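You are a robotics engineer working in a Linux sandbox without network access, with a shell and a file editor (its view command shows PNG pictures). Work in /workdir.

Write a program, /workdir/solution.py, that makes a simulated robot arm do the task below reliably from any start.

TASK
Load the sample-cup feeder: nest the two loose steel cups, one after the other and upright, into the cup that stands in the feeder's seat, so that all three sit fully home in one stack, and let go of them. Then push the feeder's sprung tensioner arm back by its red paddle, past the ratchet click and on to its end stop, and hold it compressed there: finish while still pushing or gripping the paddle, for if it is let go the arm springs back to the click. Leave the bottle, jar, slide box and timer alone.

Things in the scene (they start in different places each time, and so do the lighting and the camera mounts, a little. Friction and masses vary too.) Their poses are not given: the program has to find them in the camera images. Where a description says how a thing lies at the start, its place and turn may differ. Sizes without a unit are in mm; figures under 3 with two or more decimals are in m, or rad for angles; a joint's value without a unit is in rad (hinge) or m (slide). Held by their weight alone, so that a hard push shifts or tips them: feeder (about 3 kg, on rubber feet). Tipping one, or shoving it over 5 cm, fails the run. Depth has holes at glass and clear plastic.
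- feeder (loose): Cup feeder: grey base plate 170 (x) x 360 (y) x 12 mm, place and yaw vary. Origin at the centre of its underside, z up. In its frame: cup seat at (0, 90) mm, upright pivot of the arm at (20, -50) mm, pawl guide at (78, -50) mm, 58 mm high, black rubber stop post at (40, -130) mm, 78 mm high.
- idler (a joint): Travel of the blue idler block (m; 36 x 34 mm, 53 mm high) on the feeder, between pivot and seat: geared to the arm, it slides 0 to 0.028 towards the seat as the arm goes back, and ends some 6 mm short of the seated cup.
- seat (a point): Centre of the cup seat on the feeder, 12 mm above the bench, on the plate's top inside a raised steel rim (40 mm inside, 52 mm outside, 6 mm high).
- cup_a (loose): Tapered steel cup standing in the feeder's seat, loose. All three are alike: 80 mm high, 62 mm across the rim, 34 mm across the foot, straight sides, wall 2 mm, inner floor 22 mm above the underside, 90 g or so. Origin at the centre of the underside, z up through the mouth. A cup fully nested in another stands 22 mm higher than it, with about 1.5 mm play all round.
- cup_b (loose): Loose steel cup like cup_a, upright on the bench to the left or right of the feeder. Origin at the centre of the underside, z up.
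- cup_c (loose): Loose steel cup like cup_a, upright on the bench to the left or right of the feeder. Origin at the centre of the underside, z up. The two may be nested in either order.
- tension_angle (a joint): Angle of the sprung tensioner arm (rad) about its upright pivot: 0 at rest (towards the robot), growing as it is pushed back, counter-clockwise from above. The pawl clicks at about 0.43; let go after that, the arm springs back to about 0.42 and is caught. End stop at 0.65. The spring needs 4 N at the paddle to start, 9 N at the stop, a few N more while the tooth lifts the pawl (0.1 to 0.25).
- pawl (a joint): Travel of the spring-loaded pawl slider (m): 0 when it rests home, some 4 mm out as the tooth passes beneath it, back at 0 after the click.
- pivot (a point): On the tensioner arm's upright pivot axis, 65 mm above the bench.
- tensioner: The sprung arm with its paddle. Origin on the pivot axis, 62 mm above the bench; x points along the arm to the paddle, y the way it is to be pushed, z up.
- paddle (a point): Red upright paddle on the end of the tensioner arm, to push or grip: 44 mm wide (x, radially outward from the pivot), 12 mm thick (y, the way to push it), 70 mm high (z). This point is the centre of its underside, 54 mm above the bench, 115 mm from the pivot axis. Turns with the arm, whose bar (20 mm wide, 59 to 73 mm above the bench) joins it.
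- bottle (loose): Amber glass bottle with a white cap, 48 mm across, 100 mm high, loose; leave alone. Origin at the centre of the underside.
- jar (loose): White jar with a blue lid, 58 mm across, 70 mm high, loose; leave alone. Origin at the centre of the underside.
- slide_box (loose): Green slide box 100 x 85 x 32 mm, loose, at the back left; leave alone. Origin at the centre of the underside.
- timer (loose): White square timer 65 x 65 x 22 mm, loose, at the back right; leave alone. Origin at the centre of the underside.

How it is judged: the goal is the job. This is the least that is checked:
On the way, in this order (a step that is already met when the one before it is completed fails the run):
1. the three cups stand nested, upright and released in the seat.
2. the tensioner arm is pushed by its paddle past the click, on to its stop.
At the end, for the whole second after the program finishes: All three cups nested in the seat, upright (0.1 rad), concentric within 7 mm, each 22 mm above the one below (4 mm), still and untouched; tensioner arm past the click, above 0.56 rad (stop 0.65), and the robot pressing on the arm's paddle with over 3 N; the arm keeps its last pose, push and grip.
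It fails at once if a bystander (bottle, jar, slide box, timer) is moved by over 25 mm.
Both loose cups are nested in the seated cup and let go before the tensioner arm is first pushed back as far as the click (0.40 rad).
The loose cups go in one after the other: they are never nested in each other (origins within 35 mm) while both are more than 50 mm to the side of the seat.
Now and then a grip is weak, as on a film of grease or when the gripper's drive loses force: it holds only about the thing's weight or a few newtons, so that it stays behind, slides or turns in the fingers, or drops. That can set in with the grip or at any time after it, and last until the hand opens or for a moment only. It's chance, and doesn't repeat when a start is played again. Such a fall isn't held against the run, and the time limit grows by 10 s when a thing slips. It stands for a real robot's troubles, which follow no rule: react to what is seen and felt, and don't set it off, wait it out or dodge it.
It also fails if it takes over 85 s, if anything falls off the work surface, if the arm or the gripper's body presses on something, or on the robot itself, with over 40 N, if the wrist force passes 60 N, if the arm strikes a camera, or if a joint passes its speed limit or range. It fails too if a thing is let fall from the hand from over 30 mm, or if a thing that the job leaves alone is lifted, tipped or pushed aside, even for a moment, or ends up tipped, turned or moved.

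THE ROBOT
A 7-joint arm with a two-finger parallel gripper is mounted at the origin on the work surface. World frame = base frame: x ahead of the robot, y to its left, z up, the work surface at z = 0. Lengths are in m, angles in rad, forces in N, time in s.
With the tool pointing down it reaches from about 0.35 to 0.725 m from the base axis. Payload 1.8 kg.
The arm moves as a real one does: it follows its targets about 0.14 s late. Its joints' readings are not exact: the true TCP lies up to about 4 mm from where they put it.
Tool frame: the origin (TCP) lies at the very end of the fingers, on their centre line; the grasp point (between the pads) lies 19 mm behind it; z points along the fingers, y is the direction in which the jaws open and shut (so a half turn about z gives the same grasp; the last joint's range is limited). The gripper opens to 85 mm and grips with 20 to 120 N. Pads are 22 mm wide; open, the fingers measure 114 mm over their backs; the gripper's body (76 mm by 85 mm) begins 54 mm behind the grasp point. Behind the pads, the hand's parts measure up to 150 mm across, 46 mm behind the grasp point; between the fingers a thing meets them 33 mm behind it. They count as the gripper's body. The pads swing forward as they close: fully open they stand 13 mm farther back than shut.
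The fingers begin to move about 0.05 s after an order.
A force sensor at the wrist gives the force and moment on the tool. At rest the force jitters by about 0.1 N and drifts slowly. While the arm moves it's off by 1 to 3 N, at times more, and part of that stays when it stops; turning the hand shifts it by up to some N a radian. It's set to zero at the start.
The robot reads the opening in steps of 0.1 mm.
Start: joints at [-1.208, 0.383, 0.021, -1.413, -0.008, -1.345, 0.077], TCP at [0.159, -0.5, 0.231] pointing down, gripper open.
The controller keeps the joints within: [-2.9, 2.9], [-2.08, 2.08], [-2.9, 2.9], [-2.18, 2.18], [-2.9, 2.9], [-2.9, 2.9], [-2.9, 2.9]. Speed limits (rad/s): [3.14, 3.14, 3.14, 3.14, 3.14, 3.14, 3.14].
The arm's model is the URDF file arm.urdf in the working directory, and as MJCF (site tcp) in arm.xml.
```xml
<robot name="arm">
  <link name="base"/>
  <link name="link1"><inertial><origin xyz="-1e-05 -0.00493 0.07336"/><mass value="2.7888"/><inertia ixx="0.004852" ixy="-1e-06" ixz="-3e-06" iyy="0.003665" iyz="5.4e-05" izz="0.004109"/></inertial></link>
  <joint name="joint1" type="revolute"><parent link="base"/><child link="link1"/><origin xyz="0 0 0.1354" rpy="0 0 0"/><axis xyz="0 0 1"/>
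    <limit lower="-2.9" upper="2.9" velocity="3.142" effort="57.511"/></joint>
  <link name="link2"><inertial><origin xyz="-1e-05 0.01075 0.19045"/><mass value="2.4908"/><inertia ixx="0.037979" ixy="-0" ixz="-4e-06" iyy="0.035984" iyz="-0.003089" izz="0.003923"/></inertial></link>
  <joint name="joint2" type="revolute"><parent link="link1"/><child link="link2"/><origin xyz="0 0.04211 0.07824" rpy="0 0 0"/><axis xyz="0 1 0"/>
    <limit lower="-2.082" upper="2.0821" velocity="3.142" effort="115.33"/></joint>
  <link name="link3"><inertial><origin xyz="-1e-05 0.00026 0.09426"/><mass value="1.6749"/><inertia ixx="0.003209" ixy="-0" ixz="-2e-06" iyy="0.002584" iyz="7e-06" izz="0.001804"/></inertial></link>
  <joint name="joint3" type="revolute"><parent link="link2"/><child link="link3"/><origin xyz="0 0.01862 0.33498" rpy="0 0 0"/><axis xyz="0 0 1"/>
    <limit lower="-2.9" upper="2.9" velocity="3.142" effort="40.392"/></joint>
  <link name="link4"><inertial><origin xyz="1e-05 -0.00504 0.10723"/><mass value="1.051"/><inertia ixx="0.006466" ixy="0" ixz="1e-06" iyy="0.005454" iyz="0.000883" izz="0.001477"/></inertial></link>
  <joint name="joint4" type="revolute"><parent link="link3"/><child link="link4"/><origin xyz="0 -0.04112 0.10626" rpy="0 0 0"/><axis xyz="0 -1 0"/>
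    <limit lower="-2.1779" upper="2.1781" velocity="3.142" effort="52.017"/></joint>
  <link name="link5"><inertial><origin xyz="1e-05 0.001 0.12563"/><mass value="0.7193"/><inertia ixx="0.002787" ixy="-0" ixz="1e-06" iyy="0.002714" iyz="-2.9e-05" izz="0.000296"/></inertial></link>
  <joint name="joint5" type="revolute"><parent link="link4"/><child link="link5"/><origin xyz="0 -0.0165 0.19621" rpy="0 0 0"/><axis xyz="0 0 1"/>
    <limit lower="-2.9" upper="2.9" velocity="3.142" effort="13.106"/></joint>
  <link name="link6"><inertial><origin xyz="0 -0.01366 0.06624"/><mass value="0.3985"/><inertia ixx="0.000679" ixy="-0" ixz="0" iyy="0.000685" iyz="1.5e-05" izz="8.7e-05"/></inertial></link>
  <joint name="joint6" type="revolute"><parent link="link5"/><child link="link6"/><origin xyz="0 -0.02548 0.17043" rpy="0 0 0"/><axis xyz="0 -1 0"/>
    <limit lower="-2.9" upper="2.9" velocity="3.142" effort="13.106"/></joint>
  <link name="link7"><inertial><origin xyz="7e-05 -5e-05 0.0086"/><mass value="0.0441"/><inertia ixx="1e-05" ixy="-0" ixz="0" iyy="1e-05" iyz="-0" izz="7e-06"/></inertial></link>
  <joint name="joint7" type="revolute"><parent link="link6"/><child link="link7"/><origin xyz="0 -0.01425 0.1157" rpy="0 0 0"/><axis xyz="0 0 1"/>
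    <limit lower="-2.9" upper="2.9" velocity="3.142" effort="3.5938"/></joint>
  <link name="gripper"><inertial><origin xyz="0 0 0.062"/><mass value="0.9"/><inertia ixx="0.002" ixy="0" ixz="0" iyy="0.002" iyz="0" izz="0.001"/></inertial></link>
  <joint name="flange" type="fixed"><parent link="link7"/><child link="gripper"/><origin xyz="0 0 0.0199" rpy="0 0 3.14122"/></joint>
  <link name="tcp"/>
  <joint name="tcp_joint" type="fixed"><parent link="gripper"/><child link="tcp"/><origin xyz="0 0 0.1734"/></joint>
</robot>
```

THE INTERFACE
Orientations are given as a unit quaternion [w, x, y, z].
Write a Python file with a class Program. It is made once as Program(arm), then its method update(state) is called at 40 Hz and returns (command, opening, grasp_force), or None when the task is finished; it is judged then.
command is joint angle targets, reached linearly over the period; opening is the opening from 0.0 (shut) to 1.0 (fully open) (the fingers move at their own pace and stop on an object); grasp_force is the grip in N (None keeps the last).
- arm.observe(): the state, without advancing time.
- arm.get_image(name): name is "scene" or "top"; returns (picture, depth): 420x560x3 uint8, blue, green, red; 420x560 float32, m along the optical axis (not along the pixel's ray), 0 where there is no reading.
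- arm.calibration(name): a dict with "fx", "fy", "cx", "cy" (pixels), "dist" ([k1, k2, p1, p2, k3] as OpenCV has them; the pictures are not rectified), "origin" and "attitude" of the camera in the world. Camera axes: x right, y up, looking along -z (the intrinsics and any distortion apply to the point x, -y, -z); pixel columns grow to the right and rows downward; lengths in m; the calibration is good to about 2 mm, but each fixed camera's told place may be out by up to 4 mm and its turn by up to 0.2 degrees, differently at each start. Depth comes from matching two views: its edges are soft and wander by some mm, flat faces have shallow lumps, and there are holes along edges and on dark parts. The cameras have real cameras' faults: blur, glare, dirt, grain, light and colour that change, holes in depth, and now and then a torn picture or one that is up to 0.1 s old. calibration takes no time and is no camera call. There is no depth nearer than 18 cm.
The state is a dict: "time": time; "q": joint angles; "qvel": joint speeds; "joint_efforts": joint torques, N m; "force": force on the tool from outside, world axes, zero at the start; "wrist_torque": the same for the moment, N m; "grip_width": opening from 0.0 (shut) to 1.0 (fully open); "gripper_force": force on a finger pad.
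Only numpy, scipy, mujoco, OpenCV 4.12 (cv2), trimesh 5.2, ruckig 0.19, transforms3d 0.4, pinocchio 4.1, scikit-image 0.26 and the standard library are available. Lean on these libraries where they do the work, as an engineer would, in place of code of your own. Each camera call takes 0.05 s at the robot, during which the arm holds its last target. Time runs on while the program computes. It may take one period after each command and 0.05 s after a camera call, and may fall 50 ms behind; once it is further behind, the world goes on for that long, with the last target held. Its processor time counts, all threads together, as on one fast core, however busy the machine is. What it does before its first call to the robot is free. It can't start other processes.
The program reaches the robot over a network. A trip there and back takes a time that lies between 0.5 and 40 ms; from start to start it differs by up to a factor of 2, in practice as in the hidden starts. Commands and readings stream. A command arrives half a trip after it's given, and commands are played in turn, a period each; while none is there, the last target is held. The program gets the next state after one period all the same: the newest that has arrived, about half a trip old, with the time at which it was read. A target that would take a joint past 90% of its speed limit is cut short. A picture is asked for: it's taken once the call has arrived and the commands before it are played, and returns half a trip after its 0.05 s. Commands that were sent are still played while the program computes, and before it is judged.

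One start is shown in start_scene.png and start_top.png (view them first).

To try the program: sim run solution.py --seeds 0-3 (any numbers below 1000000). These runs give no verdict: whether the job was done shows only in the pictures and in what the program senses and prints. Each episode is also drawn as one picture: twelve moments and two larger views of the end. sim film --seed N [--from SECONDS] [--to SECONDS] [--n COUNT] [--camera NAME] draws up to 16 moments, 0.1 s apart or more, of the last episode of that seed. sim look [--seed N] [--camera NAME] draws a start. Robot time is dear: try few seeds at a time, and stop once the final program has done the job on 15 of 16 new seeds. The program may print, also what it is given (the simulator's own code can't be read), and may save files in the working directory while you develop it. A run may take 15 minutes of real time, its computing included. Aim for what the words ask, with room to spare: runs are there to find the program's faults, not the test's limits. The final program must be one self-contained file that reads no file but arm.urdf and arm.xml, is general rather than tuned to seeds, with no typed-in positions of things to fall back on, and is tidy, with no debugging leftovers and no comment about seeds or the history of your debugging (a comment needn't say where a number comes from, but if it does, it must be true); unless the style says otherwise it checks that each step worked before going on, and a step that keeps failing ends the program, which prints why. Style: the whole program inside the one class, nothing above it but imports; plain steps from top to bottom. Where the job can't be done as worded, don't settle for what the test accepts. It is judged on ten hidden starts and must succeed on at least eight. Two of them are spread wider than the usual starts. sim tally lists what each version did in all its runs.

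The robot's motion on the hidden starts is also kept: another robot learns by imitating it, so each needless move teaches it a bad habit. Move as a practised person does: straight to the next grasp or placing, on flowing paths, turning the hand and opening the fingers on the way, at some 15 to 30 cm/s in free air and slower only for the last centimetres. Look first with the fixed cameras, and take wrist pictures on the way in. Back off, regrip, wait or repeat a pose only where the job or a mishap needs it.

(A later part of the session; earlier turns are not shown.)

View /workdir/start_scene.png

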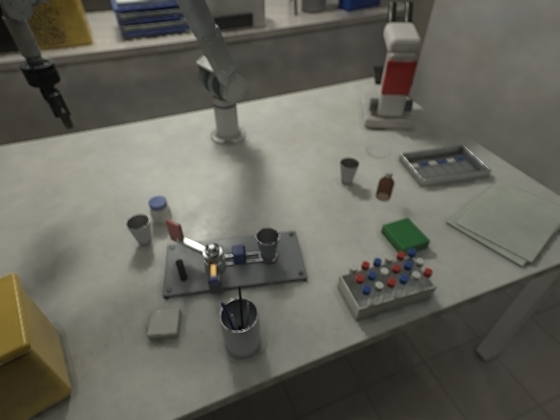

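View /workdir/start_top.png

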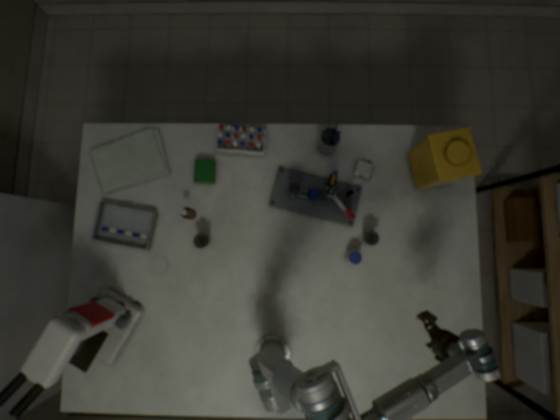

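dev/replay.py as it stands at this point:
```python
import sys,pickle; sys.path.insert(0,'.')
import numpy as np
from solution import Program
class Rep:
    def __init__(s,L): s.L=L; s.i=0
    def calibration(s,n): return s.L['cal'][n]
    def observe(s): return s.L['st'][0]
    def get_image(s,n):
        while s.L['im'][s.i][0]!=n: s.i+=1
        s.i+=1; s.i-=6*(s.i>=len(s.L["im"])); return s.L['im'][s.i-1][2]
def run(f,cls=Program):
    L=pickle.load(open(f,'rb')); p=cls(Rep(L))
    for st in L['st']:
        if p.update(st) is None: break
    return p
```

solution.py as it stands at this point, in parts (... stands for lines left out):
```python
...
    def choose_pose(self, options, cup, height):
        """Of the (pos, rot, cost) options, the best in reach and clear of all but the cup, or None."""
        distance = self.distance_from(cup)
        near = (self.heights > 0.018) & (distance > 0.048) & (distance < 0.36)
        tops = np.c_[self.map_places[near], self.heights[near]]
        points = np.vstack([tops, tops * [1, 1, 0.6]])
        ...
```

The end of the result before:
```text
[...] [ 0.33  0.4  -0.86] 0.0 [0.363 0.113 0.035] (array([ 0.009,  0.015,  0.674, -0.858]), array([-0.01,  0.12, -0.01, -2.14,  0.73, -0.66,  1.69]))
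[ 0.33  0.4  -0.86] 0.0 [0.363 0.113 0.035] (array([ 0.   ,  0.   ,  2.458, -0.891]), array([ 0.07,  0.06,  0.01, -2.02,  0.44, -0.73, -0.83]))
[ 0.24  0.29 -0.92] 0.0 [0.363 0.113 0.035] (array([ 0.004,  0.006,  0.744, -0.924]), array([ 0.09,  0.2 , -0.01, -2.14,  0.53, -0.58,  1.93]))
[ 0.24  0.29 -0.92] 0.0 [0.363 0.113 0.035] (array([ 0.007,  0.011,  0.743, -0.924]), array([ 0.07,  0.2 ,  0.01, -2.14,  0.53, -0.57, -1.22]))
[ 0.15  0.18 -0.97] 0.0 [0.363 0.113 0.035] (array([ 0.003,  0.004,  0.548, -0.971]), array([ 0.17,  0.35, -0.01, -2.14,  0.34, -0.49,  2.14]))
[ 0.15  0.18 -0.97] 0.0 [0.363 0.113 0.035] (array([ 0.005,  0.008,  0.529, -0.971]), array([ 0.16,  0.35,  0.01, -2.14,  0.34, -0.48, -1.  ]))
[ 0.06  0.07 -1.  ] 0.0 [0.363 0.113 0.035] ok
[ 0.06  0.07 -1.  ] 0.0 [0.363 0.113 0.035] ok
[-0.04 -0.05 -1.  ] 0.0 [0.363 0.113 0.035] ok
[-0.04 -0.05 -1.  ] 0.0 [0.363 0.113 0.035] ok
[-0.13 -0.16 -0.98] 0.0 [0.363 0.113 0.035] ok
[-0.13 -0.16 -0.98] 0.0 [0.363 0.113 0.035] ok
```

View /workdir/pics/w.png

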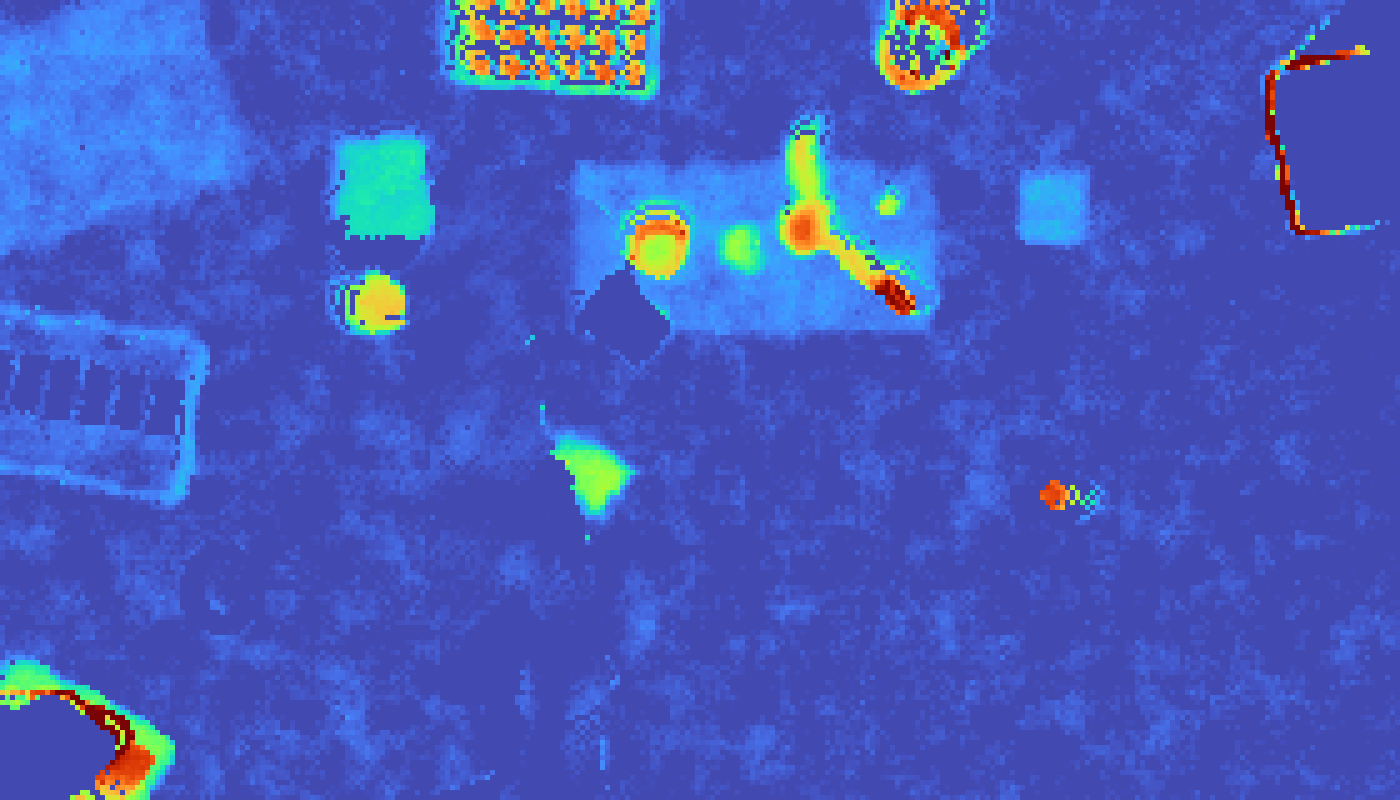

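```bash
cd /workdir; export OMP_NUM_THREADS=1 OPENBLAS_NUM_THREADS=1; python - <<'E'
s=open('solution.py').read()
a="near = (self.heights > 0.018) & (distance > 0.048) & (distance < 0.36)"
assert a in s
s=s.replace(a,"near = ndimage.binary_opening(self.heights > 0.018, np.ones((2, 2))) & (distance > 0.048) & (distance < 0.36)")
open('solution.py','w').write(s)
E
python -c "
import sys; sys.path.insert(0,'dev')
from replay import *
p=run('logs/223113_25199.pkl')" | tail -2; cp solution.py dev/with_dbg.py; sed -i '/print("DBG/d' solution.py; cat -n solution.py | sed -n 1,420p
```

```bash
cd /workdir; cat -n solution.py | sed -n '420,$p'; awk 'length>120' solution.py
```

```text
DBG stray [ 0.456  0.14   0.014 -0.619 -0.752  0.228] 0.007
DBG stock 14.4333 2 [] [array([ 0.456,  0.14 ,  0.014, -0.619, -0.752,  0.228])]
     1	from collections import deque
     2	from itertools import product
     3	
     4	import cv2
     5	import mujoco
     6	import numpy as np
     7	import trimesh
     8	from scipy import ndimage
     9	from scipy.interpolate import make_interp_spline
    10	from scipy.spatial.transform import Rotation, Slerp
    11	
    12	
    13	class Program:
    14	    """Nests the two loose cups in the feeder's seated cup, then holds the tensioner on its stop.
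    15	
    16	    Things are found by fitting their known shapes to the depth pictures of the fixed cameras.
    17	    The steps are generators: each yield hands one command to the robot.
    18	    A cup's pose is the pair (foot, axis); the hand's is (pos, rot). Units are m, rad, N and s.
    19	    """
    20	
    21	    class Mishap(Exception):
    22	        """A step did not work, but can be tried again."""
    23	
    24	    class GiveUp(Exception):
    25	        """The job cannot be finished."""
    26	
    27	    PERIOD = 0.025
    28	    UP = np.array([0.0, 0.0, 1.0])
    29	    MAX_MISHAPS = 6
    30	
    31	    # Cups.
    32	    CUP_HEIGHT = 0.080
    33	    CUP_RADIUS = 0.031
    34	    NEST_STEP = 0.022
    35	    CUP_PROFILE = [(0, 0), (0.017, 0), (0.031, 0.08), (0.029, 0.08), (0.019, 0.022), (0, 0.022)]
    36	
    37	    # Feeder, in its own frame.
    38	    SEAT = np.array([0.0, 0.090, 0.012])
    39	    PIVOT = np.array([0.020, -0.050, 0.0])
    40	    ARM_TRAVEL = 0.65
    41	    ARM_REST = -np.pi / 2 - ARM_TRAVEL
    42	    PADDLE_RADIUS = 0.115
    43	    PUSH_HEIGHT = 0.100
    44	    PUSH_OFFSET = 0.017  # half a paddle thickness plus half a pad width
    45	    PUSH_LEVER = 0.16  # from the wrist sensor to where the fingers meet the paddle
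    46	
    47	    # Hand. The grip is shallow so that the fingertips clear the rim of the cup below.
    48	    STROKE = 0.085
    49	    GRIP_FORCE = 40.0
    50	    GRIP_DEPTH = 0.022
    51	    THROAT_DEPTH = 0.048  # how far a thing may reach in between the fingers
    52	    HAND_BOXES = [  # centre along the tool axis and half sizes, fingers open
    53	        (-0.028, (0.013, 0.057, 0.022)),
    54	        (-0.075, (0.020, 0.075, 0.025)),
    55	        (-0.210, (0.040, 0.045, 0.137)),
    56	    ]
    57	
    58	    # Motion.
    59	    FAST, MEDIUM, SLOW, CREEP = 0.28, 0.12, 0.05, 0.005
    60	    TURN_RATE = 1.4
    61	    SWING_SPEED = 0.22
    62	    BLEND_TIME = 0.55
    63	    BRAKING = 1.3
    64	    TRAVEL_HEIGHT = 0.180
    65	    CARRY_HEIGHT = 0.210
    66	    REACH = (0.37, 0.725)
    67	    WRIST_TO_TCP = 0.309
    68	    BASE_CLEARANCE = 0.34
    69	    TURNS = np.radians(np.arange(-180, 180, 10))
    70	
    71	    # Height map of the bench.
    72	    MAP_CORNER = np.array([0.10, -0.70])
    73	    MAP_SHAPE = (160, 280)
    74	    MAP_CELL = 0.005
    75	    GOOD_FIT = 0.28  # largest share of a thing's pixels that may disagree with its shape
    76	
    77	    def __init__(self, arm):
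    78	        self.robot = mujoco.MjModel.from_xml_path("arm.xml")
    79	        self.robot_data = mujoco.MjData(self.robot)
    80	        self.world = self.build_world()
    81	        self.world_data = mujoco.MjData(self.world)
    82	        self.arm = arm
    83	        self.cameras = {name: self.build_camera(name) for name in ("top", "scene")}
    84	        self.state = arm.observe()
    85	        self.forces = deque(maxlen=40)
    86	        self.q = np.array(self.state["q"])
    87	        self.pos, self.rot = self.lookout = self.tool_pose(self.q)
    88	        self.opening = 1.0
    89	        self.map_places = self.MAP_CORNER + (np.moveaxis(np.indices(self.MAP_SHAPE), 0, 2) + 0.5) * self.MAP_CELL
    90	        self.bystanders = np.zeros(self.MAP_SHAPE, bool)
    91	        self.stacked = 1
    92	        self.steps = self.job()
    93	
    94	    def update(self, state):
    95	        self.state = state
    96	        self.forces.append(np.array(state["force"]))
    97	        try:
    98	            next(self.steps)
    99	        except StopIteration:
   100	            return None
   101	        except (self.GiveUp, self.Mishap) as reason:
   102	            print(f"Stopped at {state['time']:.1f} s: {reason}.")
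   103	            return None
   104	        return self.q.copy(), self.opening, self.GRIP_FORCE
   105	
   106	    # ---------------------------------------------------------------- the job
   107	
   108	    def job(self):
   109	        self.survey()
   110	        for _ in range(self.MAX_MISHAPS):
   111	            try:
   112	                while self.stacked < 3:
   113	                    if not self.loose:
   114	                        yield from self.take_stock()
   115	                    yield from self.pick()
   116	                    yield from self.nest()
   117	                    yield from self.release()
   118	                    yield from self.straighten_hand()
   119	                yield from self.tension()
   120	                print("Done: three cups nested, tensioner held on its stop.")
   121	                return
   122	            except self.Mishap as mishap:
   123	                print(f"Mishap at {self.state['time']:.1f} s: {mishap}.")
   124	                yield from self.take_stock()
   125	        raise self.GiveUp("too many mishaps")
   126	
   127	    def survey(self):
   128	        """Find the feeder and the two loose cups, and note what else stands on the bench."""
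   129	        for _ in range(3):
   130	            views = self.look(("top", "scene"), 4, level=True)
   131	            self.heights = self.height_map(views)
   132	            if not self.find_feeder(views):
   133	                continue
   134	            seated = self.sight_cup(views, 0, self.seat)
   135	            loose = [self.sight_cup(views, 2, np.r_[spot, 0]) for spot in self.lumps()]
   136	            loose = sorted(filter(None, loose), key=len, reverse=True)[:2]
   137	            if seated and len(loose) == 2:
   138	                break
   139	        else:
   140	            raise self.GiveUp("the feeder, its cup and two loose cups were not found")
   141	        seated, *loose = self.align_cameras([seated, *loose])
   142	        self.put_feeder(self.feeder + np.r_[(seated - self.seat)[:2] / 2, 0])
   143	        self.loose = [(foot, self.UP) for foot in loose]
   144	        self.bystanders = ndimage.binary_dilation(self.heights > 0.025, iterations=2)
   145	        for foot in (seated, *loose):
   146	            self.bystanders &= self.distance_from((foot, self.UP)) > 0.06
   147	
   148	    def next_grip(self):
   149	        """Take from the list the cup that makes the round shortest and can be gripped; return it and the pose."""
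   150	        self.loose.sort(key=lambda cup: np.linalg.norm(cup[0] - self.pos) - np.linalg.norm(cup[0] - self.seat))
   151	        for index, cup in enumerate(self.loose):
   152	            pose = self.gripping_pose(cup)
   153	            if pose:
   154	                return self.loose.pop(index), pose
   155	        raise self.GiveUp("a cup lies where the hand cannot grip it")
   156	
   157	    def pick(self):
   158	        """Grip the next cup across its rim."""
   159	        self.last_cup, (pos, rot) = self.next_grip()
   160	        foot, axis = self.last_cup
   161	        in_place = np.linalg.norm((pos - self.pos)[:2]) < 0.008 and self.turn_to(rot) < 0.4
   162	        legs = self.hop(pos, rot, self.pos[2] if in_place else self.TRAVEL_HEIGHT)
   163	        self.opening = 1.0
   164	        yield from self.glide(legs + self.descent(pos, rot, legs[-1][0][2], [(0.03, self.FAST), (0, self.MEDIUM)]))
   165	        self.opening = 0.0
   166	        yield from self.wait(0.6, until=lambda: self.width() < 0.064)
   167	        yield from self.wait(0.075)
   168	        if self.grip_weak() or not 0.045 < self.width() < 0.070:
   169	            raise self.Mishap("no firm grip on the cup")
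   170	        self.held = rot.inv().apply([foot - pos, axis])
   171	        self.held_width, self.held_known = self.width(), axis is self.UP
   172	        self.heights[self.distance_from(self.last_cup) < 0.048] = 0.0
   173	
   174	    def nest(self):
   175	        """Carry the cup to the stack and lower it home, looking at it first if it may have shifted."""
   176	        lift_off, height = self.pos, self.CARRY_HEIGHT
   177	
   178	        def weak_at_lift_off():
   179	            return self.grip_weak() and np.linalg.norm(self.pos - lift_off) < 0.04
   180	
   181	        def needs_look():
   182	            away = self.pos - pos
   183	            return self.cup_may_have_shifted() and away[2] > 0.075 and np.linalg.norm(away[:2]) < 0.04
   184	
   185	        def nearly_home():
   186	            away = self.felt_pos() - pos
   187	            return away[2] < 0.02 and np.linalg.norm(away[:2]) < 0.015
   188	
   189	        def landed():
   190	            return nearly_home() and self.force_change()[2] > 3.0
   191	
   192	        for _ in range(6):
   193	            pos, rot = self.nesting_pose()
   194	            height = max(height, pos[2] + 0.09)
   195	            legs, tests = self.hop(pos, rot, height), [self.cup_lost, weak_at_lift_off]
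   196	            if self.held_known:
   197	                legs += self.descent(pos, rot, height, [(0.065, 0.18), (0.012, self.MEDIUM), (-0.001, self.SLOW)])
   198	                tests += [needs_look, landed]
   199	            try:
   200	                reason, bumped = (yield from self.glide(legs, until=tests)), False
   201	            except self.Mishap:
   202	                reason, bumped = None, True
   203	            if reason is weak_at_lift_off:
   204	                yield from self.set_down(lift_off)
   205	                raise self.Mishap("the grip went weak at lift-off")
   206	            if self.cup_lost():
   207	                raise self.Mishap("the cup slipped out of the fingers")
   208	            if nearly_home():
   209	                return
   210	            if bumped:
   211	                self.held_known = False
   212	            else:
   213	                yield from self.inspect_held_cup()
   214	                height = 0.0
   215	        raise self.GiveUp("the cup will not go into the stack")
   216	
   217	    def set_down(self, pos):
   218	        """Put a weakly held cup back where it was taken, unless it has stayed behind."""
   219	        yield from self.wait(0.1, until=self.cup_lost)
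   220	        if not self.cup_lost():
   221	            yield from self.glide([(pos, self.rot, self.MEDIUM)],
   222	                                  until=(self.cup_lost, lambda: self.force_change()[2] > 4.0))
   223	
   224	    def release(self):
   225	        """Stop pressing, let go, and check while the fingers open that the cup sits fully home."""
   226	        yield self.aim(np.r_[self.pos[:2], max(self.pos[2], self.felt_pos()[2] - 0.003)], self.rot)
   227	        self.opening = 1.0
   228	        yield from self.wait(0.15)
   229	        if not self.stack_is(self.stacked + 1, self.look(("scene",), 2)):
   230	            raise self.Mishap("the cup is not seen to sit fully home")
   231	        self.stacked += 1
   232	        yield from self.wait(0.5, until=self.hand_open)
   233	
   234	    def straighten_hand(self):
   235	        """If a fallen cup has left the hand leaning or wound up, lift it and bring it back to normal."""
   236	        over, bearing = np.r_[self.pos[:2], self.CARRY_HEIGHT], np.arctan2(self.pos[1], self.pos[0])
   237	        if self.rot.apply(self.UP)[2] > -np.cos(0.4):
   238	            options = [(over, self.hand_down(bearing + turn), abs(turn)) for turn in self.TURNS]
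   239	            pose = self.choose_pose(options, (self.seat, self.UP), self.CARRY_HEIGHT)
   240	            if not pose:
   241	                raise self.GiveUp("the hand cannot be straightened")
   242	            yield from self.glide(self.hop(*pose, self.CARRY_HEIGHT))
   243	        if abs(self.q[6]) > 1.8:
   244	            yield from self.glide([(over, Rotation.from_euler("z", share * self.q[6]) * self.rot, self.FAST)
   245	                                   for share in (0, 0.5, 1)])
   246	
   247	    def tension(self):
   248	        """Sweep the paddle round with the edge of the shut fingers until the end stop is felt.
   249	
   250	        The feeder slides at little more than the spring's force, so the stop is met at a creep.
   251	        The angles are those commanded: under load the hand trails them by some 0.05 rad.
   252	        """
   253	        start, slow, creep, end = -0.17, 0.54, 0.645, 0.78
   254	        legs = self.hop(*self.push_pose(start), self.TRAVEL_HEIGHT) + [(*self.push_pose(start), 0.18)]
   255	        legs += self.sweep(start, slow, 0.07) + self.sweep(slow, creep, 0.025) + self.sweep(creep, end, self.CREEP)
   256	        if not self.can_follow(legs):
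   257	            raise self.GiveUp("the paddle is out of reach")
   258	        spring = deque(maxlen=12)
   259	
   260	        def at_stop():
   261	            spring.append(self.paddle_push())
   262	            return self.arm_angle(self.felt_pos()) > 0.565 and spring[-1] > np.median(spring) + 0.7
   263	
   264	        while True:
   265	            stopped = yield from self.glide(legs, until=(at_stop,), bump=20.0, shut_above=self.TRAVEL_HEIGHT - 0.015)
   266	            yield from self.wait(0.3)
   267	            if self.paddle_push() < 6.0:
   268	                yield from self.glide(self.sweep(self.arm_angle(self.pos), start, self.MEDIUM), bump=30.0)
   269	                raise self.Mishap("the fingers are not pressing the paddle")
   270	            if not stopped:
   271	                raise self.GiveUp("the paddle is held back, but its end stop was not felt")
   272	            if self.paddle_push() > np.median(spring) + 0.5:
   273	                return
   274	            legs = self.sweep(self.arm_angle(self.pos), end, self.CREEP)
   275	
   276	    def take_stock(self):
   277	        """After a mishap: open the hand, count the stack and find the loose cups once they lie still."""
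   278	        self.opening = 1.0
   279	        yield from self.wait(0.6, until=self.hand_open)
   280	        if self.cup_stayed_behind():
   281	            return
   282	        if self.pos[2] < self.TRAVEL_HEIGHT - 0.001:
   283	            yield from self.glide([(np.r_[self.pos[:2], self.TRAVEL_HEIGHT], self.rot, self.FAST)], bump=40.0)
   284	            yield from self.wait(0.15)
   285	        before = []
   286	        for _ in range(10):
   287	            views = self.look(("top", "scene"), 3, ceiling=0.16)
   288	            self.heights = self.height_map(views)
   289	            askew = self.recount_stack(views)
   290	            self.loose = [] if askew is None else askew + self.find_stray_cups(views, 3 - self.stacked - len(askew))
   291	            fallen = [foot for foot, axis in self.loose if axis[2] < 0.9]
   292	            if askew is None or len(self.loose) < 3 - self.stacked:
   293	                if np.linalg.norm(self.pos - self.lookout[0]) > 0.01:
   294	                    yield from self.glide(self.hop(*self.lookout, self.lookout[0][2]))
   295	            elif all(any(np.linalg.norm(foot - old) < 0.006 for old in before) for foot in fallen):
   296	                self.loose = askew or self.loose
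   297	                return
   298	            before = fallen
   299	            yield
   300	        raise self.GiveUp("the stack has been upset" if askew is None else "a cup cannot be found at rest")
   301	
   302	    # ---------------------------------------------------------------- choosing poses
   303	
   304	    def hand_down(self, yaw, place=None):
   305	        """The hand pointing down; for a place too near or too far for that, leaning just enough to reach it."""
   306	        rot = Rotation.from_euler("xz", [np.pi, yaw])
   307	        if place is None:
   308	            return rot
   309	        radius = np.linalg.norm(place[:2])
   310	        lean = (np.clip(radius, *self.REACH) - radius) / self.WRIST_TO_TCP
   311	        return Rotation.from_rotvec(lean * np.cross(self.UP, place) / radius) * rot
   312	
   313	    def turn_to(self, rot):
   314	        return (rot * self.rot.inv()).magnitude()
   315	
   316	    def stack_foot(self, index):
   317	        return self.seat + index * self.NEST_STEP * self.UP
   318	
   319	    def gripping_pose(self, cup):
   320	        """The hand pose for gripping the rim: from above if the cup stands, at a slant to it if it has fallen."""
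   321	        foot, axis = cup
   322	        rim, tilt = foot + self.CUP_HEIGHT * axis, np.arccos(axis[2])
   323	        options = []
   324	        if tilt < 0.3:
   325	            for turn in self.TURNS:
   326	                rot = self.hand_down(self.stack_yaw + turn, rim)
   327	                options.append((rim + rot.apply([0, 0, self.GRIP_DEPTH]), rot, 0.1 * abs(np.sin(turn))))
   328	        else:
   329	            yaw = np.arctan2(axis[1], axis[0])
   330	            across = np.array([-np.sin(yaw), np.cos(yaw), 0.0])
   331	            for slant, flip in product(np.arange(0.2, 1.6, 0.15), (0, np.pi)):
   332	                rot = Rotation.from_rotvec((tilt - slant) * across) * self.hand_down(yaw + flip)
   333	                depth = min(self.GRIP_DEPTH, self.THROAT_DEPTH - self.CUP_RADIUS * np.sin(slant))
   334	                options.append((rim + rot.apply([0, 0, depth]), rot, abs(slant - tilt / 2)))
   335	        return self.choose_pose(options, cup, self.TRAVEL_HEIGHT)
   336	
   337	    def nesting_pose(self):
   338	        """The hand pose that has the held cup upright and home, and hides it least from the scene camera."""
   339	        foot, axis = self.held
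   340	        upright = Rotation.align_vectors(self.UP, self.rot.apply(axis))[0] * self.rot
   341	        sight = np.array([np.cos(self.stack_yaw), np.sin(self.stack_yaw), 0.0])
   342	        options = []
   343	        for turn in self.TURNS:
   344	            rot = Rotation.from_euler("z", turn) * upright
   345	            _, finger_in_view, body_in_view = sight @ rot.as_matrix()
   346	            cost = finger_in_view ** 2 + 6 * max(body_in_view - 0.2, 0)
   347	            options.append((self.stack_foot(self.stacked) - rot.apply(foot), rot, cost))
   348	        pose = self.choose_pose(options, (self.seat, self.UP), self.CARRY_HEIGHT)
   349	        if not pose:
   350	            raise self.GiveUp("the held cup cannot be brought upright over the stack")
   351	        return pose
   352	
   353	    def push_pose(self, angle):
   354	        """The hand pose that has the edge of the shut fingers against the paddle at this angle.
   355	
   356	        It sinks a little on the way, which bears down on the feeder and helps its feet to hold.
   357	        """
   358	        bearing = self.feeder[2] + self.ARM_REST + angle
   359	        height = self.PUSH_HEIGHT - 0.005 * max(angle, 0) / self.ARM_TRAVEL
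   360	        offset = Rotation.from_euler("z", bearing).apply([self.PADDLE_RADIUS, -self.PUSH_OFFSET, height])
   361	        pos = self.on_feeder(self.PIVOT) + offset
   362	        return pos, self.hand_down(bearing + np.pi / 2, pos)
   363	
   364	    def choose_pose(self, options, cup, height):
   365	        """Of the (pos, rot, cost) options, the best in reach and clear of all but the cup, or None."""
   366	        distance = self.distance_from(cup)
   367	        near = ndimage.binary_opening(self.heights > 0.018, np.ones((2, 2))) & (distance > 0.048) & (distance < 0.36)
   368	        tops = np.c_[self.map_places[near], self.heights[near]]
   369	        points = np.vstack([tops, tops * [1, 1, 0.6]])
   370	        ranked = []
   371	        for pos, rot, cost in options:
   372	            local = (points - pos) @ rot.as_matrix()
   373	            gap = min(np.linalg.norm(np.maximum(abs(local - [0, 0, centre]) - half, 0), axis=1).min(initial=1.0)
   374	                      for centre, half in self.HAND_BOXES)
   375	            if gap > 0:
   376	                wound_up = max(np.cross(self.UP, pos) @ rot.apply([0, 1, 0]), 0) / np.linalg.norm(pos[:2])
   377	                ranked.append((cost + 0.2 * self.turn_to(rot) + wound_up + 100 * max(0.035 - gap, 0), pos, rot))
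   378	        for _, pos, rot in sorted(ranked, key=lambda entry: entry[0]):
   379	            if self.can_follow(self.hop(pos, rot, height) + [(pos, rot, self.FAST)]):
   380	                return pos, rot
   381	        return None
   382	
   383	    def distance_from(self, cup):
   384	        """How far each cell of the map is from the cup's axis."""
   385	        foot, axis = cup
   386	        ends = foot + np.outer([0.02, self.CUP_HEIGHT], axis)
   387	        return np.linalg.norm(self.map_places[:, :, None] - ends[:, :2], axis=3).min(axis=2)
   388	
   389	    # ---------------------------------------------------------------- feeling
   390	
   391	    def felt_pos(self):
   392	        return self.tool_pose(self.state["q"])[0]
   393	
   394	    def force_change(self):
   395	        return self.forces[-1] - np.median(self.forces, axis=0)
   396	
   397	    def width(self):
   398	        return self.state["grip_width"] * self.STROKE
   399	
   400	    def hand_open(self):
   401	        return self.state["grip_width"] > 0.9
   402	
   403	    def grip_weak(self):
   404	        return self.state["gripper_force"] < self.GRIP_FORCE / 2
   405	
   406	    def cup_lost(self):
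   407	        return self.width() < self.held_width - 0.005
   408	
   409	    def cup_may_have_shifted(self):
   410	        """Whether the grip has been felt to give since the cup's pose in it was last known."""
   411	        if abs(self.width() - self.held_width) > 0.0007:
   412	            self.held_known = False
   413	        return not self.held_known
   414	
   415	    def arm_angle(self, pos):
   416	        """The tensioner's angle when fingers at pos are against its paddle."""
   417	        x, y, _ = Rotation.from_euler("z", -self.feeder[2] - self.ARM_REST).apply(pos - self.on_feeder(self.PIVOT))
   418	        return np.arctan2(y, x) + np.arctan2(self.PUSH_OFFSET, self.PADDLE_RADIUS)
   419	
   420	    def paddle_push(self):
```

```text
   420	    def paddle_push(self):
   421	        """The push on the paddle, taken from the wrist moment, which is much steadier than the force."""
   422	        bearing = self.feeder[2] + self.ARM_REST + self.arm_angle(self.felt_pos())
   423	        return -np.dot(self.state["wrist_torque"][:2], [np.cos(bearing), np.sin(bearing)]) / self.PUSH_LEVER
   424	
   425	    # ---------------------------------------------------------------- moving
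   426	
   427	    def tool_pose(self, q):
   428	        self.robot_data.qpos[:] = q
   429	        mujoco.mj_kinematics(self.robot, self.robot_data)
   430	        site = self.robot_data.site("tcp")
   431	        return site.xpos.copy(), Rotation.from_matrix(site.xmat.reshape(3, 3))
   432	
   433	    def solve_joints(self, pos, rot, q):
   434	        """Damped least squares from q; the spare freedom keeps the upper arm untwisted."""
   435	        jac = np.zeros((6, 7))
   436	        low, high = self.robot.jnt_range.T + [[0.04], [-0.04]]
   437	        high[3] = -0.15  # the elbow never straightens
   438	        for _ in range(3):
   439	            now_pos, now_rot = self.tool_pose(q)
   440	            error = np.r_[pos - now_pos, (rot * now_rot.inv()).as_rotvec()]
   441	            mujoco.mj_comPos(self.robot, self.robot_data)
   442	            mujoco.mj_jacSite(self.robot, self.robot_data, jac[:3], jac[3:], 0)
   443	            rows = np.vstack([jac, 0.02 * np.eye(7)[2], 0.005 * np.eye(7)])
   444	            step = np.linalg.lstsq(rows, np.r_[error, -0.001 * q[2], np.zeros(7)], rcond=None)[0]
   445	            q = np.clip(q + step, low, high)
   446	        return q
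   447	
   448	    def hop(self, pos, rot, height):
   449	        """Legs (pos, rot, speed) that rise to the height, then cross and turn to arrive above pos."""
   450	        start, end = np.r_[self.pos[:2], max(height, self.pos[2])], np.r_[pos[:2], height]
   451	        legs = [(start, self.rot, self.FAST), (end, rot, self.FAST)]
   452	        way = end - start
   453	        share = -start[:2] @ way[:2] / (way[:2] @ way[:2] + 1e-9)
   454	        nearest = start + share * way
   455	        if 0 < share < 1 and np.linalg.norm(nearest[:2]) < self.BASE_CLEARANCE:
   456	            nearest[:2] *= self.BASE_CLEARANCE / np.linalg.norm(nearest[:2])
   457	            legs.insert(1, (nearest, Slerp([0, 1], Rotation.concatenate([self.rot, rot]))(share), self.FAST))
   458	        return legs
   459	
   460	    def descent(self, pos, rot, height, stages):
   461	        """Legs straight down from the height towards pos, in stages of (gap still left, speed)."""
   462	        return [(np.r_[pos[:2], min(pos[2] + gap, height)], rot, speed) for gap, speed in stages]
   463	
   464	    def sweep(self, start, end, speed):
   465	        """Legs along the paddle's arc."""
   466	        return [(*self.push_pose(angle), speed) for angle in np.linspace(start, end, 10)]
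   467	
   468	    def plan(self, legs):
   469	        """One row [position, quaternion] per period along the legs, with starts, corners and ends blended."""
   470	        times, rows, last = [0.0], [np.r_[self.pos, self.rot.as_quat()]], self.rot
   471	        for pos, rot, speed in legs:
   472	            wrist_swing = self.WRIST_TO_TCP * np.linalg.norm(rot.apply(self.UP) - last.apply(self.UP))
   473	            times.append(times[-1] + max(np.linalg.norm(pos - rows[-1][:3]) / speed, wrist_swing / self.SWING_SPEED,
   474	                                         (rot * last.inv()).magnitude() / self.TURN_RATE, 1e-6))
   475	            rows.append(np.r_[pos, rot.as_quat() * np.copysign(1, rot.as_quat() @ rows[-1][3:])])
   476	            last = rot
   477	        half = round(self.BLEND_TIME / self.PERIOD / 2)
   478	        ticks = np.arange(-half, np.ceil(times[-1] / self.PERIOD) + half) * self.PERIOD
   479	        track = make_interp_spline(times, rows, k=1)(np.clip(ticks, 0, times[-1]))
   480	        window = np.sin(np.linspace(0, np.pi, 2 * half + 1))
   481	        return ndimage.convolve1d(track, window / window.sum(), axis=0, mode="nearest")
   482	
   483	    def can_follow(self, legs):
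   484	        q, skip = self.q, 5
   485	        for row in self.plan(legs)[::skip]:
   486	            rot = Rotation.from_quat(row[3:])
   487	            last, q = q, self.solve_joints(row[:3], rot, q)
   488	            got_pos, got_rot = self.tool_pose(q)
   489	            if (np.linalg.norm(got_pos - row[:3]) > 0.002 or (got_rot * rot.inv()).magnitude() > 0.01
   490	                    or abs(q - last).max() > 2.4 * skip * self.PERIOD or rot.apply(self.UP)[2] > 0.05):
   491	                return False
   492	        return True
   493	
   494	    def aim(self, pos, rot):
   495	        self.pos, self.rot = pos, rot
   496	        self.q = self.solve_joints(pos, rot, self.q)
   497	
   498	    def glide(self, legs, until=(), bump=10.0, shut_above=np.inf):
   499	        """Follow the legs, but brake once one of the tests in until holds, and return that test.
   500	
   501	        A sudden force above bump stops the hand where it is, as a mishap. The fingers are shut
   502	        on the way once the hand is higher than shut_above.
   503	        """
   504	        track = self.plan(legs)
   505	        curve = make_interp_spline(np.arange(len(track)), track, k=1)
   506	        tick, rate, reason = 0.0, 1.0, None
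   507	        while tick < len(track) - 1 and rate > 0:
   508	            tick = min(tick + rate, len(track) - 1)
   509	            row = curve(tick)
   510	            if row[2] > shut_above:
   511	                self.opening = 0.0
   512	            yield self.aim(row[:3], Rotation.from_quat(row[3:]))
   513	            if tick * self.PERIOD > 0.4 and np.linalg.norm(self.force_change()) > bump:
   514	                yield self.aim((self.pos + 3 * self.felt_pos()) / 4, self.rot)
   515	                raise self.Mishap("the hand met something")
   516	            reason = reason or next((test for test in until if test()), None)
   517	            if reason:
   518	                speed = np.linalg.norm(curve(tick, 1)[:3]) / self.PERIOD
   519	                rate -= self.BRAKING * self.PERIOD / max(speed, 1e-6)
   520	        return reason
   521	
   522	    def wait(self, seconds, until=lambda: False):
   523	        for _ in range(round(seconds / self.PERIOD)):
   524	            if until():
   525	                return
   526	            yield
   527	
   528	    # ---------------------------------------------------------------- finding things
   529	
   530	    def find_feeder(self, views):
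   531	        """Match the feeder's heights against the map over a range of yaws, then fit it to the pictures."""
   532	        self.put_feeder([0, 0, 0])
   533	        half = 40
   534	        shape = self.model_heights(np.mgrid[-half:half + 1, -half:half + 1].transpose(1, 2, 0) * self.MAP_CELL)
   535	        shape, heights = (cv2.GaussianBlur(np.float32(h), (0, 0), 1.5) for h in (shape, self.heights))
   536	        matches = []
   537	        for degrees in range(-90, 91, 6):
   538	            turned = cv2.warpAffine(shape, cv2.getRotationMatrix2D((half, half), degrees, 1), shape.shape)
   539	            _, score, _, (col, row) = cv2.minMaxLoc(cv2.matchTemplate(heights, turned, cv2.TM_CCOEFF))
   540	            matches.append((score, *self.map_places[row + half, col + half], np.radians(degrees)))
   541	        guess = np.array(max(matches)[1:])
   542	        _, wrong = self.fit(views, 0, self.put_feeder, guess, [0.003, 0.003, 0.02],
   543	                            np.r_[guess[:2], 0.04], [0.12, 0.18, 0.04], stride=2)
   544	        sight = self.seat - self.cameras["scene"]["origin"]
   545	        self.stack_yaw = np.arctan2(sight[1], sight[0])
   546	        return wrong < self.GOOD_FIT
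   547	
   548	    def lumps(self):
   549	        """Places within reach where something about as big as a cup stands, known things aside."""
   550	        self.put_stack(self.stacked)
   551	        near = np.linalg.norm(self.map_places - self.feeder[:2], axis=2) < 0.21
   552	        feeder = np.zeros(self.MAP_SHAPE, bool)
   553	        feeder[near] = self.model_heights(self.map_places[near]) > 0.02
   554	        raised = ndimage.binary_closing(self.heights > 0.036, iterations=2)
   555	        raised &= ~(self.bystanders | ndimage.binary_dilation(feeder, iterations=3))
   556	        bulk = ndimage.gaussian_filter(np.float32(raised), 3.5)
   557	        peaks = (bulk == ndimage.maximum_filter(bulk, 11)) & (bulk > 0.25)
   558	        return [spot for spot in self.map_places[peaks] if 0.25 < np.linalg.norm(spot) < 0.8]
   559	
   560	    def sight_cup(self, views, index, foot):
   561	        """For each camera that sees a cup standing near foot, where it sees it."""
   562	        sightings = {}
   563	        for name, depth in views.items():
   564	            xy, wrong = self.fit({name: depth}, 1 + index, lambda xy: self.put_cup(index, [*xy, foot[2]]), foot[:2],
   565	                                 [0.002] * 2, foot + self.CUP_HEIGHT / 2 * self.UP, [0.045, 0.045, 0.04])
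   566	            if wrong < self.GOOD_FIT:
   567	                sightings[name] = foot = np.r_[xy, foot[2]]
   568	        return sightings
   569	
   570	    def align_cameras(self, cups):
   571	        """Shift each camera halfway towards the other, judged by their sightings; return the cups' places."""
   572	        gaps = [cup["top"] - cup["scene"] for cup in cups if len(cup) == 2] or [np.zeros(3)]
   573	        shifts = {"top": -np.median(gaps, axis=0) / 2, "scene": np.median(gaps, axis=0) / 2}
   574	        for name, shift in shifts.items():
   575	            self.cameras[name]["origin"] += shift
   576	        return [np.mean([foot + shifts[name] for name, foot in cup.items()], axis=0) for cup in cups]
   577	
   578	    def find_stray_cups(self, views, count):
   579	        """Up to count cups away from the seat, standing or fallen."""
   580	        cups, unexplained = [], []
   581	        for spot in self.lumps():
   582	            sightings = self.sight_cup(views, 2, np.r_[spot, 0])
   583	            if sightings:
   584	                cups.append((np.mean(list(sightings.values()), axis=0), self.UP))
   585	            else:
   586	                unexplained.append(spot)
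   587	        axes = [self.UP, *Rotation.from_euler("yz", [[1.4, yaw] for yaw in self.TURNS[::6]]).apply(self.UP)]
   588	        fits = [self.fit_cup(views, [(np.r_[spot, 0.03 + 0.025 * axis[2]] - 0.045 * axis, axis) for axis in axes])
   589	                for spot in unexplained if len(cups) < count]
   590	        for cup, wrong in sorted(fits, key=lambda result: result[1]):
   591	            middles = [foot + self.CUP_HEIGHT / 2 * axis for foot, axis in (cup, (self.seat, self.UP), *cups)]
   592	            if wrong < self.GOOD_FIT and all(np.linalg.norm((middles[0] - m)[:2]) > 0.035 for m in middles[1:]):
   593	                cups.append(cup)
   594	        return cups[:count]
   595	
   596	    def recount_stack(self, views):
   597	        """Update the count of cups that are home. Returns a list of any cup stuck on top, or None if in doubt."""
   598	        for count in range(self.stacked, min(self.stacked + 1, 3) + 1):
   599	            if self.stack_is(count, views):
   600	                self.stacked = count
   601	                return []
   602	        if self.stacked == 3:
   603	            return None
   604	        self.put_stack(self.stacked)
   605	        home = self.stack_foot(self.stacked)
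   606	        (foot, axis), wrong = self.fit_cup(views, [(home + lift * self.UP, self.UP) for lift in (0.015, 0.04)])
   607	        stuck = wrong < self.GOOD_FIT and foot[2] > home[2] + 0.005 and np.linalg.norm((foot - home)[:2]) < 0.03
   608	        return [(foot, axis)] if stuck else None
   609	
   610	    def stack_is(self, count, views):
   611	        """Whether the stack's top cup is the count-th one and sits home."""
   612	        self.put_stack(count)
   613	        home = self.stack_foot(count - 1)
   614	        foot, wrong = self.fit(views, count, lambda foot: self.put_cup(count - 1, foot), home, [0.002] * 3,
   615	                               home + 0.05 * self.UP, [0.04, 0.04, 0.04])
   616	        return wrong < self.GOOD_FIT and abs(foot - home)[2] < 0.008 and np.linalg.norm(foot - home) < 0.014
   617	
   618	    def cup_stayed_behind(self):
   619	        """Whether the cup last gripped still stands under the hand; if so it is listed as loose again."""
   620	        old_foot, axis = self.last_cup
   621	        if axis is not self.UP or np.linalg.norm((self.pos - old_foot)[:2]) > 0.03:
   622	            return False
   623	        self.put_stack(self.stacked)
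   624	        foot = self.sight_cup(self.look(("scene",), 2), 2, old_foot).get("scene")
   625	        if foot is not None:
   626	            self.loose.append((old_foot if np.linalg.norm(foot - old_foot) < 0.01 else foot, self.UP))
   627	        return foot is not None
   628	
   629	    def inspect_held_cup(self):
   630	        """Measure how the cup leans and sits sideways in the fingers; how low it hangs is left to feel."""
   631	        yield from self.wait(0.2, until=self.cup_lost)
   632	        if self.cup_lost():
   633	            raise self.Mishap("the cup slipped out of the fingers")
   634	        views = self.look(("scene",), 3)
   635	        self.put_stack(self.stacked)
   636	        pos, rot = self.tool_pose(self.state["q"])
   637	        foot, axis = rot.apply(self.held)
   638	        rim = pos + foot + self.CUP_HEIGHT * axis
   639	        swings = Rotation.from_rotvec(np.outer([0, -0.5, 0.5], rot.apply([0, 1, 0]))).apply(axis)
   640	        starts = [(rim - self.CUP_HEIGHT * swung, swung) for swung in swings]
   641	        (foot, axis), wrong = self.fit_cup(views, starts, lengthwise=False)
   642	        if wrong < self.GOOD_FIT:
   643	            self.held = rot.inv().apply([foot - pos, axis])
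   644	        self.held_width, self.held_known = self.width(), True
   645	
   646	    # ---------------------------------------------------------------- shapes and fitting
   647	
   648	    def build_world(self):
   649	        """Shapes of the bench and of four movable things: the feeder (0) and the cups (1 to 3)."""
   650	        cup = trimesh.creation.revolve(self.CUP_PROFILE, sections=16)
   651	        cup_body = '<body mocap="true"><geom type="mesh" mesh="cup"/></body>'
   652	        return mujoco.MjModel.from_xml_string(f"""
   653	        <mujoco>
   654	          <compiler angle="radian"/>
   655	          <default><geom type="box"/></default>
   656	          <asset><mesh name="cup" vertex="{' '.join(map(str, cup.vertices.ravel()))}"
   657	                                  face="{' '.join(map(str, cup.faces.ravel()))}"/></asset>
   658	          <worldbody>
   659	            <geom name="bench" type="plane" size="0 0 1"/>
   660	            <body name="feeder" mocap="true">
   661	              <geom name="plate" pos="0 0 .006" size=".085 .18 .006"/>
   662	              <geom name="idler" pos="0 .015 .0265" size=".018 .017 .0265"/>
   663	              <geom name="pawl" pos=".08 -.05 .033" size=".028 .013 .033"/>
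   664	              <geom name="post" type="cylinder" pos=".04 -.13 .039" size=".009 .039"/>
   665	              <geom name="hub" type="cylinder" pos=".02 -.05 .044" size=".026 .044"/>
   666	              <frame pos=".02 -.05 0" euler="0 0 {self.ARM_REST}">
   667	                <geom name="bar" pos=".05 0 .066" size=".05 .01 .007"/>
   668	                <geom name="paddle" pos=".115 0 .089" size=".022 .006 .035"/>
   669	              </frame>
   670	            </body>
   671	            {3 * cup_body}
   672	          </worldbody>
   673	        </mujoco>""")
   674	
   675	    def on_feeder(self, point):
   676	        return np.r_[self.feeder[:2], 0] + Rotation.from_euler("z", self.feeder[2]).apply(point)
   677	
   678	    def put_feeder(self, pose):
   679	        self.feeder = np.array(pose, float)
   680	        self.seat = self.on_feeder(self.SEAT)
   681	        self.world_data.mocap_pos[0] = [pose[0], pose[1], 0]
   682	        self.world_data.mocap_quat[0] = Rotation.from_euler("z", pose[2]).as_quat(scalar_first=True)
   683	        self.put_stack(self.stacked)
   684	
   685	    def put_stack(self, count):
   686	        """Show this many cups in the seat and hide the others under the bench."""
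   687	        for index in range(3):
   688	            self.put_cup(index, self.stack_foot(index) if index < count else -self.UP)
   689	
   690	    def put_cup(self, index, foot, axis=UP):
   691	        self.world_data.mocap_pos[1 + index] = foot
   692	        mujoco.mju_quatZ2Vec(self.world_data.mocap_quat[1 + index], axis)
   693	
   694	    def cast(self, origin, rays):
   695	        """Where the rays meet the shapes, in ray lengths, and which movable thing each meets."""
   696	        count = rays.size // 3
   697	        hit, reach = np.zeros(count, np.int32), np.zeros(count)
   698	        mujoco.mj_kinematics(self.world, self.world_data)
   699	        mujoco.mj_multiRay(self.world, self.world_data, origin, rays.ravel(), None, True, -1,
   700	                           hit, reach, None, count, 100.0)
   701	        thing = self.world.body_mocapid[self.world.geom_bodyid[hit]]
   702	        return reach.reshape(rays.shape[:-1]), thing.reshape(rays.shape[:-1])
   703	
   704	    def model_heights(self, places):
   705	        """Heights of the shapes at the given (x, y) places, seen from far above."""
   706	        eye = np.r_[self.feeder[:2], 10.0]
   707	        rays = np.insert(places, 2, 0.0, axis=-1) - eye
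   708	        return eye[2] * (1 - self.cast(eye, rays)[0])
   709	
   710	    def fit_cup(self, views, starts, lengthwise=True):
   711	        """Fit a free cup's place and lean: coarsely from each starting pose, then finely from the best."""
   712	        steps = np.array([0.002, 0.002, 0.002 if lengthwise else 0.0, 0.06, 0.06])
   713	
   714	        def refine(cup, stride):
   715	            foot, axis = cup
   716	            frame = Rotation.align_vectors(axis, self.UP)[0]
   717	            middle = foot + self.CUP_HEIGHT / 2 * axis
   718	
   719	            def pose(numbers):
   720	                leaning = (frame * Rotation.from_rotvec([*numbers[3:], 0])).apply(self.UP)
   721	                return middle + frame.apply(numbers[:3]) - self.CUP_HEIGHT / 2 * leaning, leaning
   722	
   723	            numbers, wrong = self.fit(views, 3, lambda numbers: self.put_cup(2, *pose(numbers)), np.zeros(5),
   724	                                      stride * steps, middle, [0.05] * 3, stride)
   725	            return pose(numbers), wrong
   726	
   727	        best, _ = min((refine(start, 2) for start in starts), key=lambda result: result[1])
   728	        return refine(best, 1)
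   729	
   730	    def fit(self, views, thing, place, guess, steps, centre, half_size, stride=1):
   731	        """Adjust the numbers given to place() until the thing's predicted depth matches the views.
   732	
   733	        Only the picture of the given box is used. Ray casts change in jumps, so the slopes are
   734	        taken over the given steps. Returns the numbers and the share of the thing's pixels
   735	        that still disagree.
   736	        """
   737	        corners = centre + half_size * np.array(list(product((-1, 1), repeat=3)))
   738	        patches = []
   739	        for name, depth in views.items():
   740	            camera = self.cameras[name]
   741	            local = (corners - camera["origin"]) @ camera["axes"]
   742	            pixels = cv2.projectPoints(local, np.zeros(3), np.zeros(3), camera["matrix"], camera["dist"])[0]
   743	            low = np.clip(pixels.min(axis=(0, 1)), 0, [550, 410]).astype(int)
   744	            high = np.maximum(pixels.max(axis=(0, 1)), low + 8).astype(int)
   745	            window = np.s_[low[1]:high[1] + 1:stride, low[0]:high[0] + 1:stride]
   746	            patches.append((camera["origin"], camera["rays"][window] @ camera["axes"].T, depth[window]))
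   747	
   748	        def compare(numbers):
   749	            place(numbers)
   750	            parts = []
   751	            for origin, rays, seen in patches:
   752	                reach, hit = self.cast(origin, rays)
   753	                reach, cover = (cv2.GaussianBlur(p, (0, 0), 1.3 / stride) for p in (reach, 1.0 * (hit == thing)))
   754	                parts.append(np.array([reach - seen, cover])[:, np.isfinite(seen)])
   755	            return np.hstack(parts)
   756	
   757	        numbers = np.array(guess, float)
   758	        for _ in range(8):
   759	            miss, cover = compare(numbers)
   760	            slopes = np.array([compare(numbers + nudge)[0] - miss for nudge in np.diag(steps)]).T
   761	            weight = (cover > 0.02) / np.sqrt(1 + (miss / 0.015) ** 2)
   762	            change = np.linalg.lstsq(slopes * weight[:, None], -miss * weight, rcond=None)[0]
   763	            numbers += 1.4 * np.clip(change, -4, 4) * steps
   764	            if abs(change).max() < 0.15:
   765	                break
   766	        miss, cover = compare(numbers)
   767	        inner = miss[cover > 0.9]
   768	        return numbers, np.mean(abs(inner) > 0.015) if len(inner) * stride ** 2 > 70 else 1.0
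   769	
   770	    # ---------------------------------------------------------------- cameras
   771	
   772	    def build_camera(self, name):
   773	        cal = self.arm.calibration(name)
   774	        matrix = np.array([[cal["fx"], 0, cal["cx"]], [0, cal["fy"], cal["cy"]], [0, 0, 1]])
   775	        pixels = np.dstack(np.meshgrid(np.arange(560.0), np.arange(420.0))).reshape(-1, 1, 2)
   776	        flat = cv2.undistortPoints(pixels, matrix, np.array(cal["dist"])).reshape(420, 560, 2)
   777	        return {"matrix": matrix, "dist": np.array(cal["dist"]), "origin": np.array(cal["origin"]),
   778	                "rays": np.dstack([flat, np.ones((420, 560))]), "scale": 1.0,
   779	                "axes": Rotation.from_quat(cal["attitude"], scalar_first=True).as_matrix() * [1, -1, -1]}
   780	
   781	    def look(self, names, frames, level=False, ceiling=None):
   782	        """Mean depth of a few frames per camera; NaN for no reading and for what is above the ceiling."""
   783	        views = {}
   784	        for name in names:
   785	            camera = self.cameras[name]
   786	            depths = np.array([self.arm.get_image(name)[1] for _ in range(frames)])
   787	            count = np.count_nonzero(depths, axis=0)
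   788	            depth = depths.sum(axis=0) / np.where(count > 0, count, np.nan)
   789	            if level:
   790	                self.level_camera(camera, depth)
   791	            depth *= camera["scale"]
   792	            if ceiling:
   793	                depth[ndimage.binary_dilation(self.cloud(camera, depth)[..., 2] > ceiling, iterations=4)] = np.nan
   794	            views[name] = depth
   795	        return views
   796	
   797	    def cloud(self, camera, depth):
   798	        return camera["origin"] + (camera["rays"] * depth[..., None]) @ camera["axes"].T
   799	
   800	    def level_camera(self, camera, depth):
   801	        """Correct the camera's tilt and depth scale so that the bench comes out at z = 0."""
   802	        x, y, z = self.cloud(camera, depth)[::3, ::3].reshape(-1, 3).T
   803	        bench = (abs(z) < 0.025) & (abs(x - 0.5) < 0.35) & (abs(y) < 0.5)
   804	        terms = np.c_[x - camera["origin"][0], y - camera["origin"][1], np.ones(len(z))][bench]
   805	        z, keep = z[bench], slice(None)
   806	        for _ in range(6):
   807	            plane = np.linalg.lstsq(terms[keep], z[keep], rcond=None)[0]
   808	            miss = z - terms @ plane
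   809	            keep = abs(miss) < 2.2 * miss[keep].std()
   810	        camera["axes"] = Rotation.from_rotvec([-plane[1], plane[0], 0]).as_matrix() @ camera["axes"]
   811	        camera["scale"] = camera["origin"][2] / (camera["origin"][2] - plane[2])
   812	
   813	    def height_map(self, views):
   814	        """Heights from the top camera, filled in from the scene camera where that has no reading."""
   815	        edges = cv2.morphologyEx(np.nan_to_num(views["scene"]), cv2.MORPH_GRADIENT, np.ones((3, 3))) > 0.022
   816	        heights = np.zeros(self.MAP_SHAPE)
   817	        for name, depth in (("scene", np.where(edges, np.nan, views["scene"])), ("top", views["top"])):
   818	            points = self.cloud(self.cameras[name], depth).reshape(-1, 3)
   819	            points = points[abs(points[:, 2] - 0.06) < 0.09]
   820	            cells = np.floor((points[:, :2] - self.MAP_CORNER) / self.MAP_CELL).astype(int)
   821	            inside = ((cells >= 0) & (cells < self.MAP_SHAPE)).all(axis=1)
   822	            heights[tuple(cells[inside].T)] = 0.0
   823	            np.maximum.at(heights, tuple(cells[inside].T), points[inside, 2])
   824	        return heights
```

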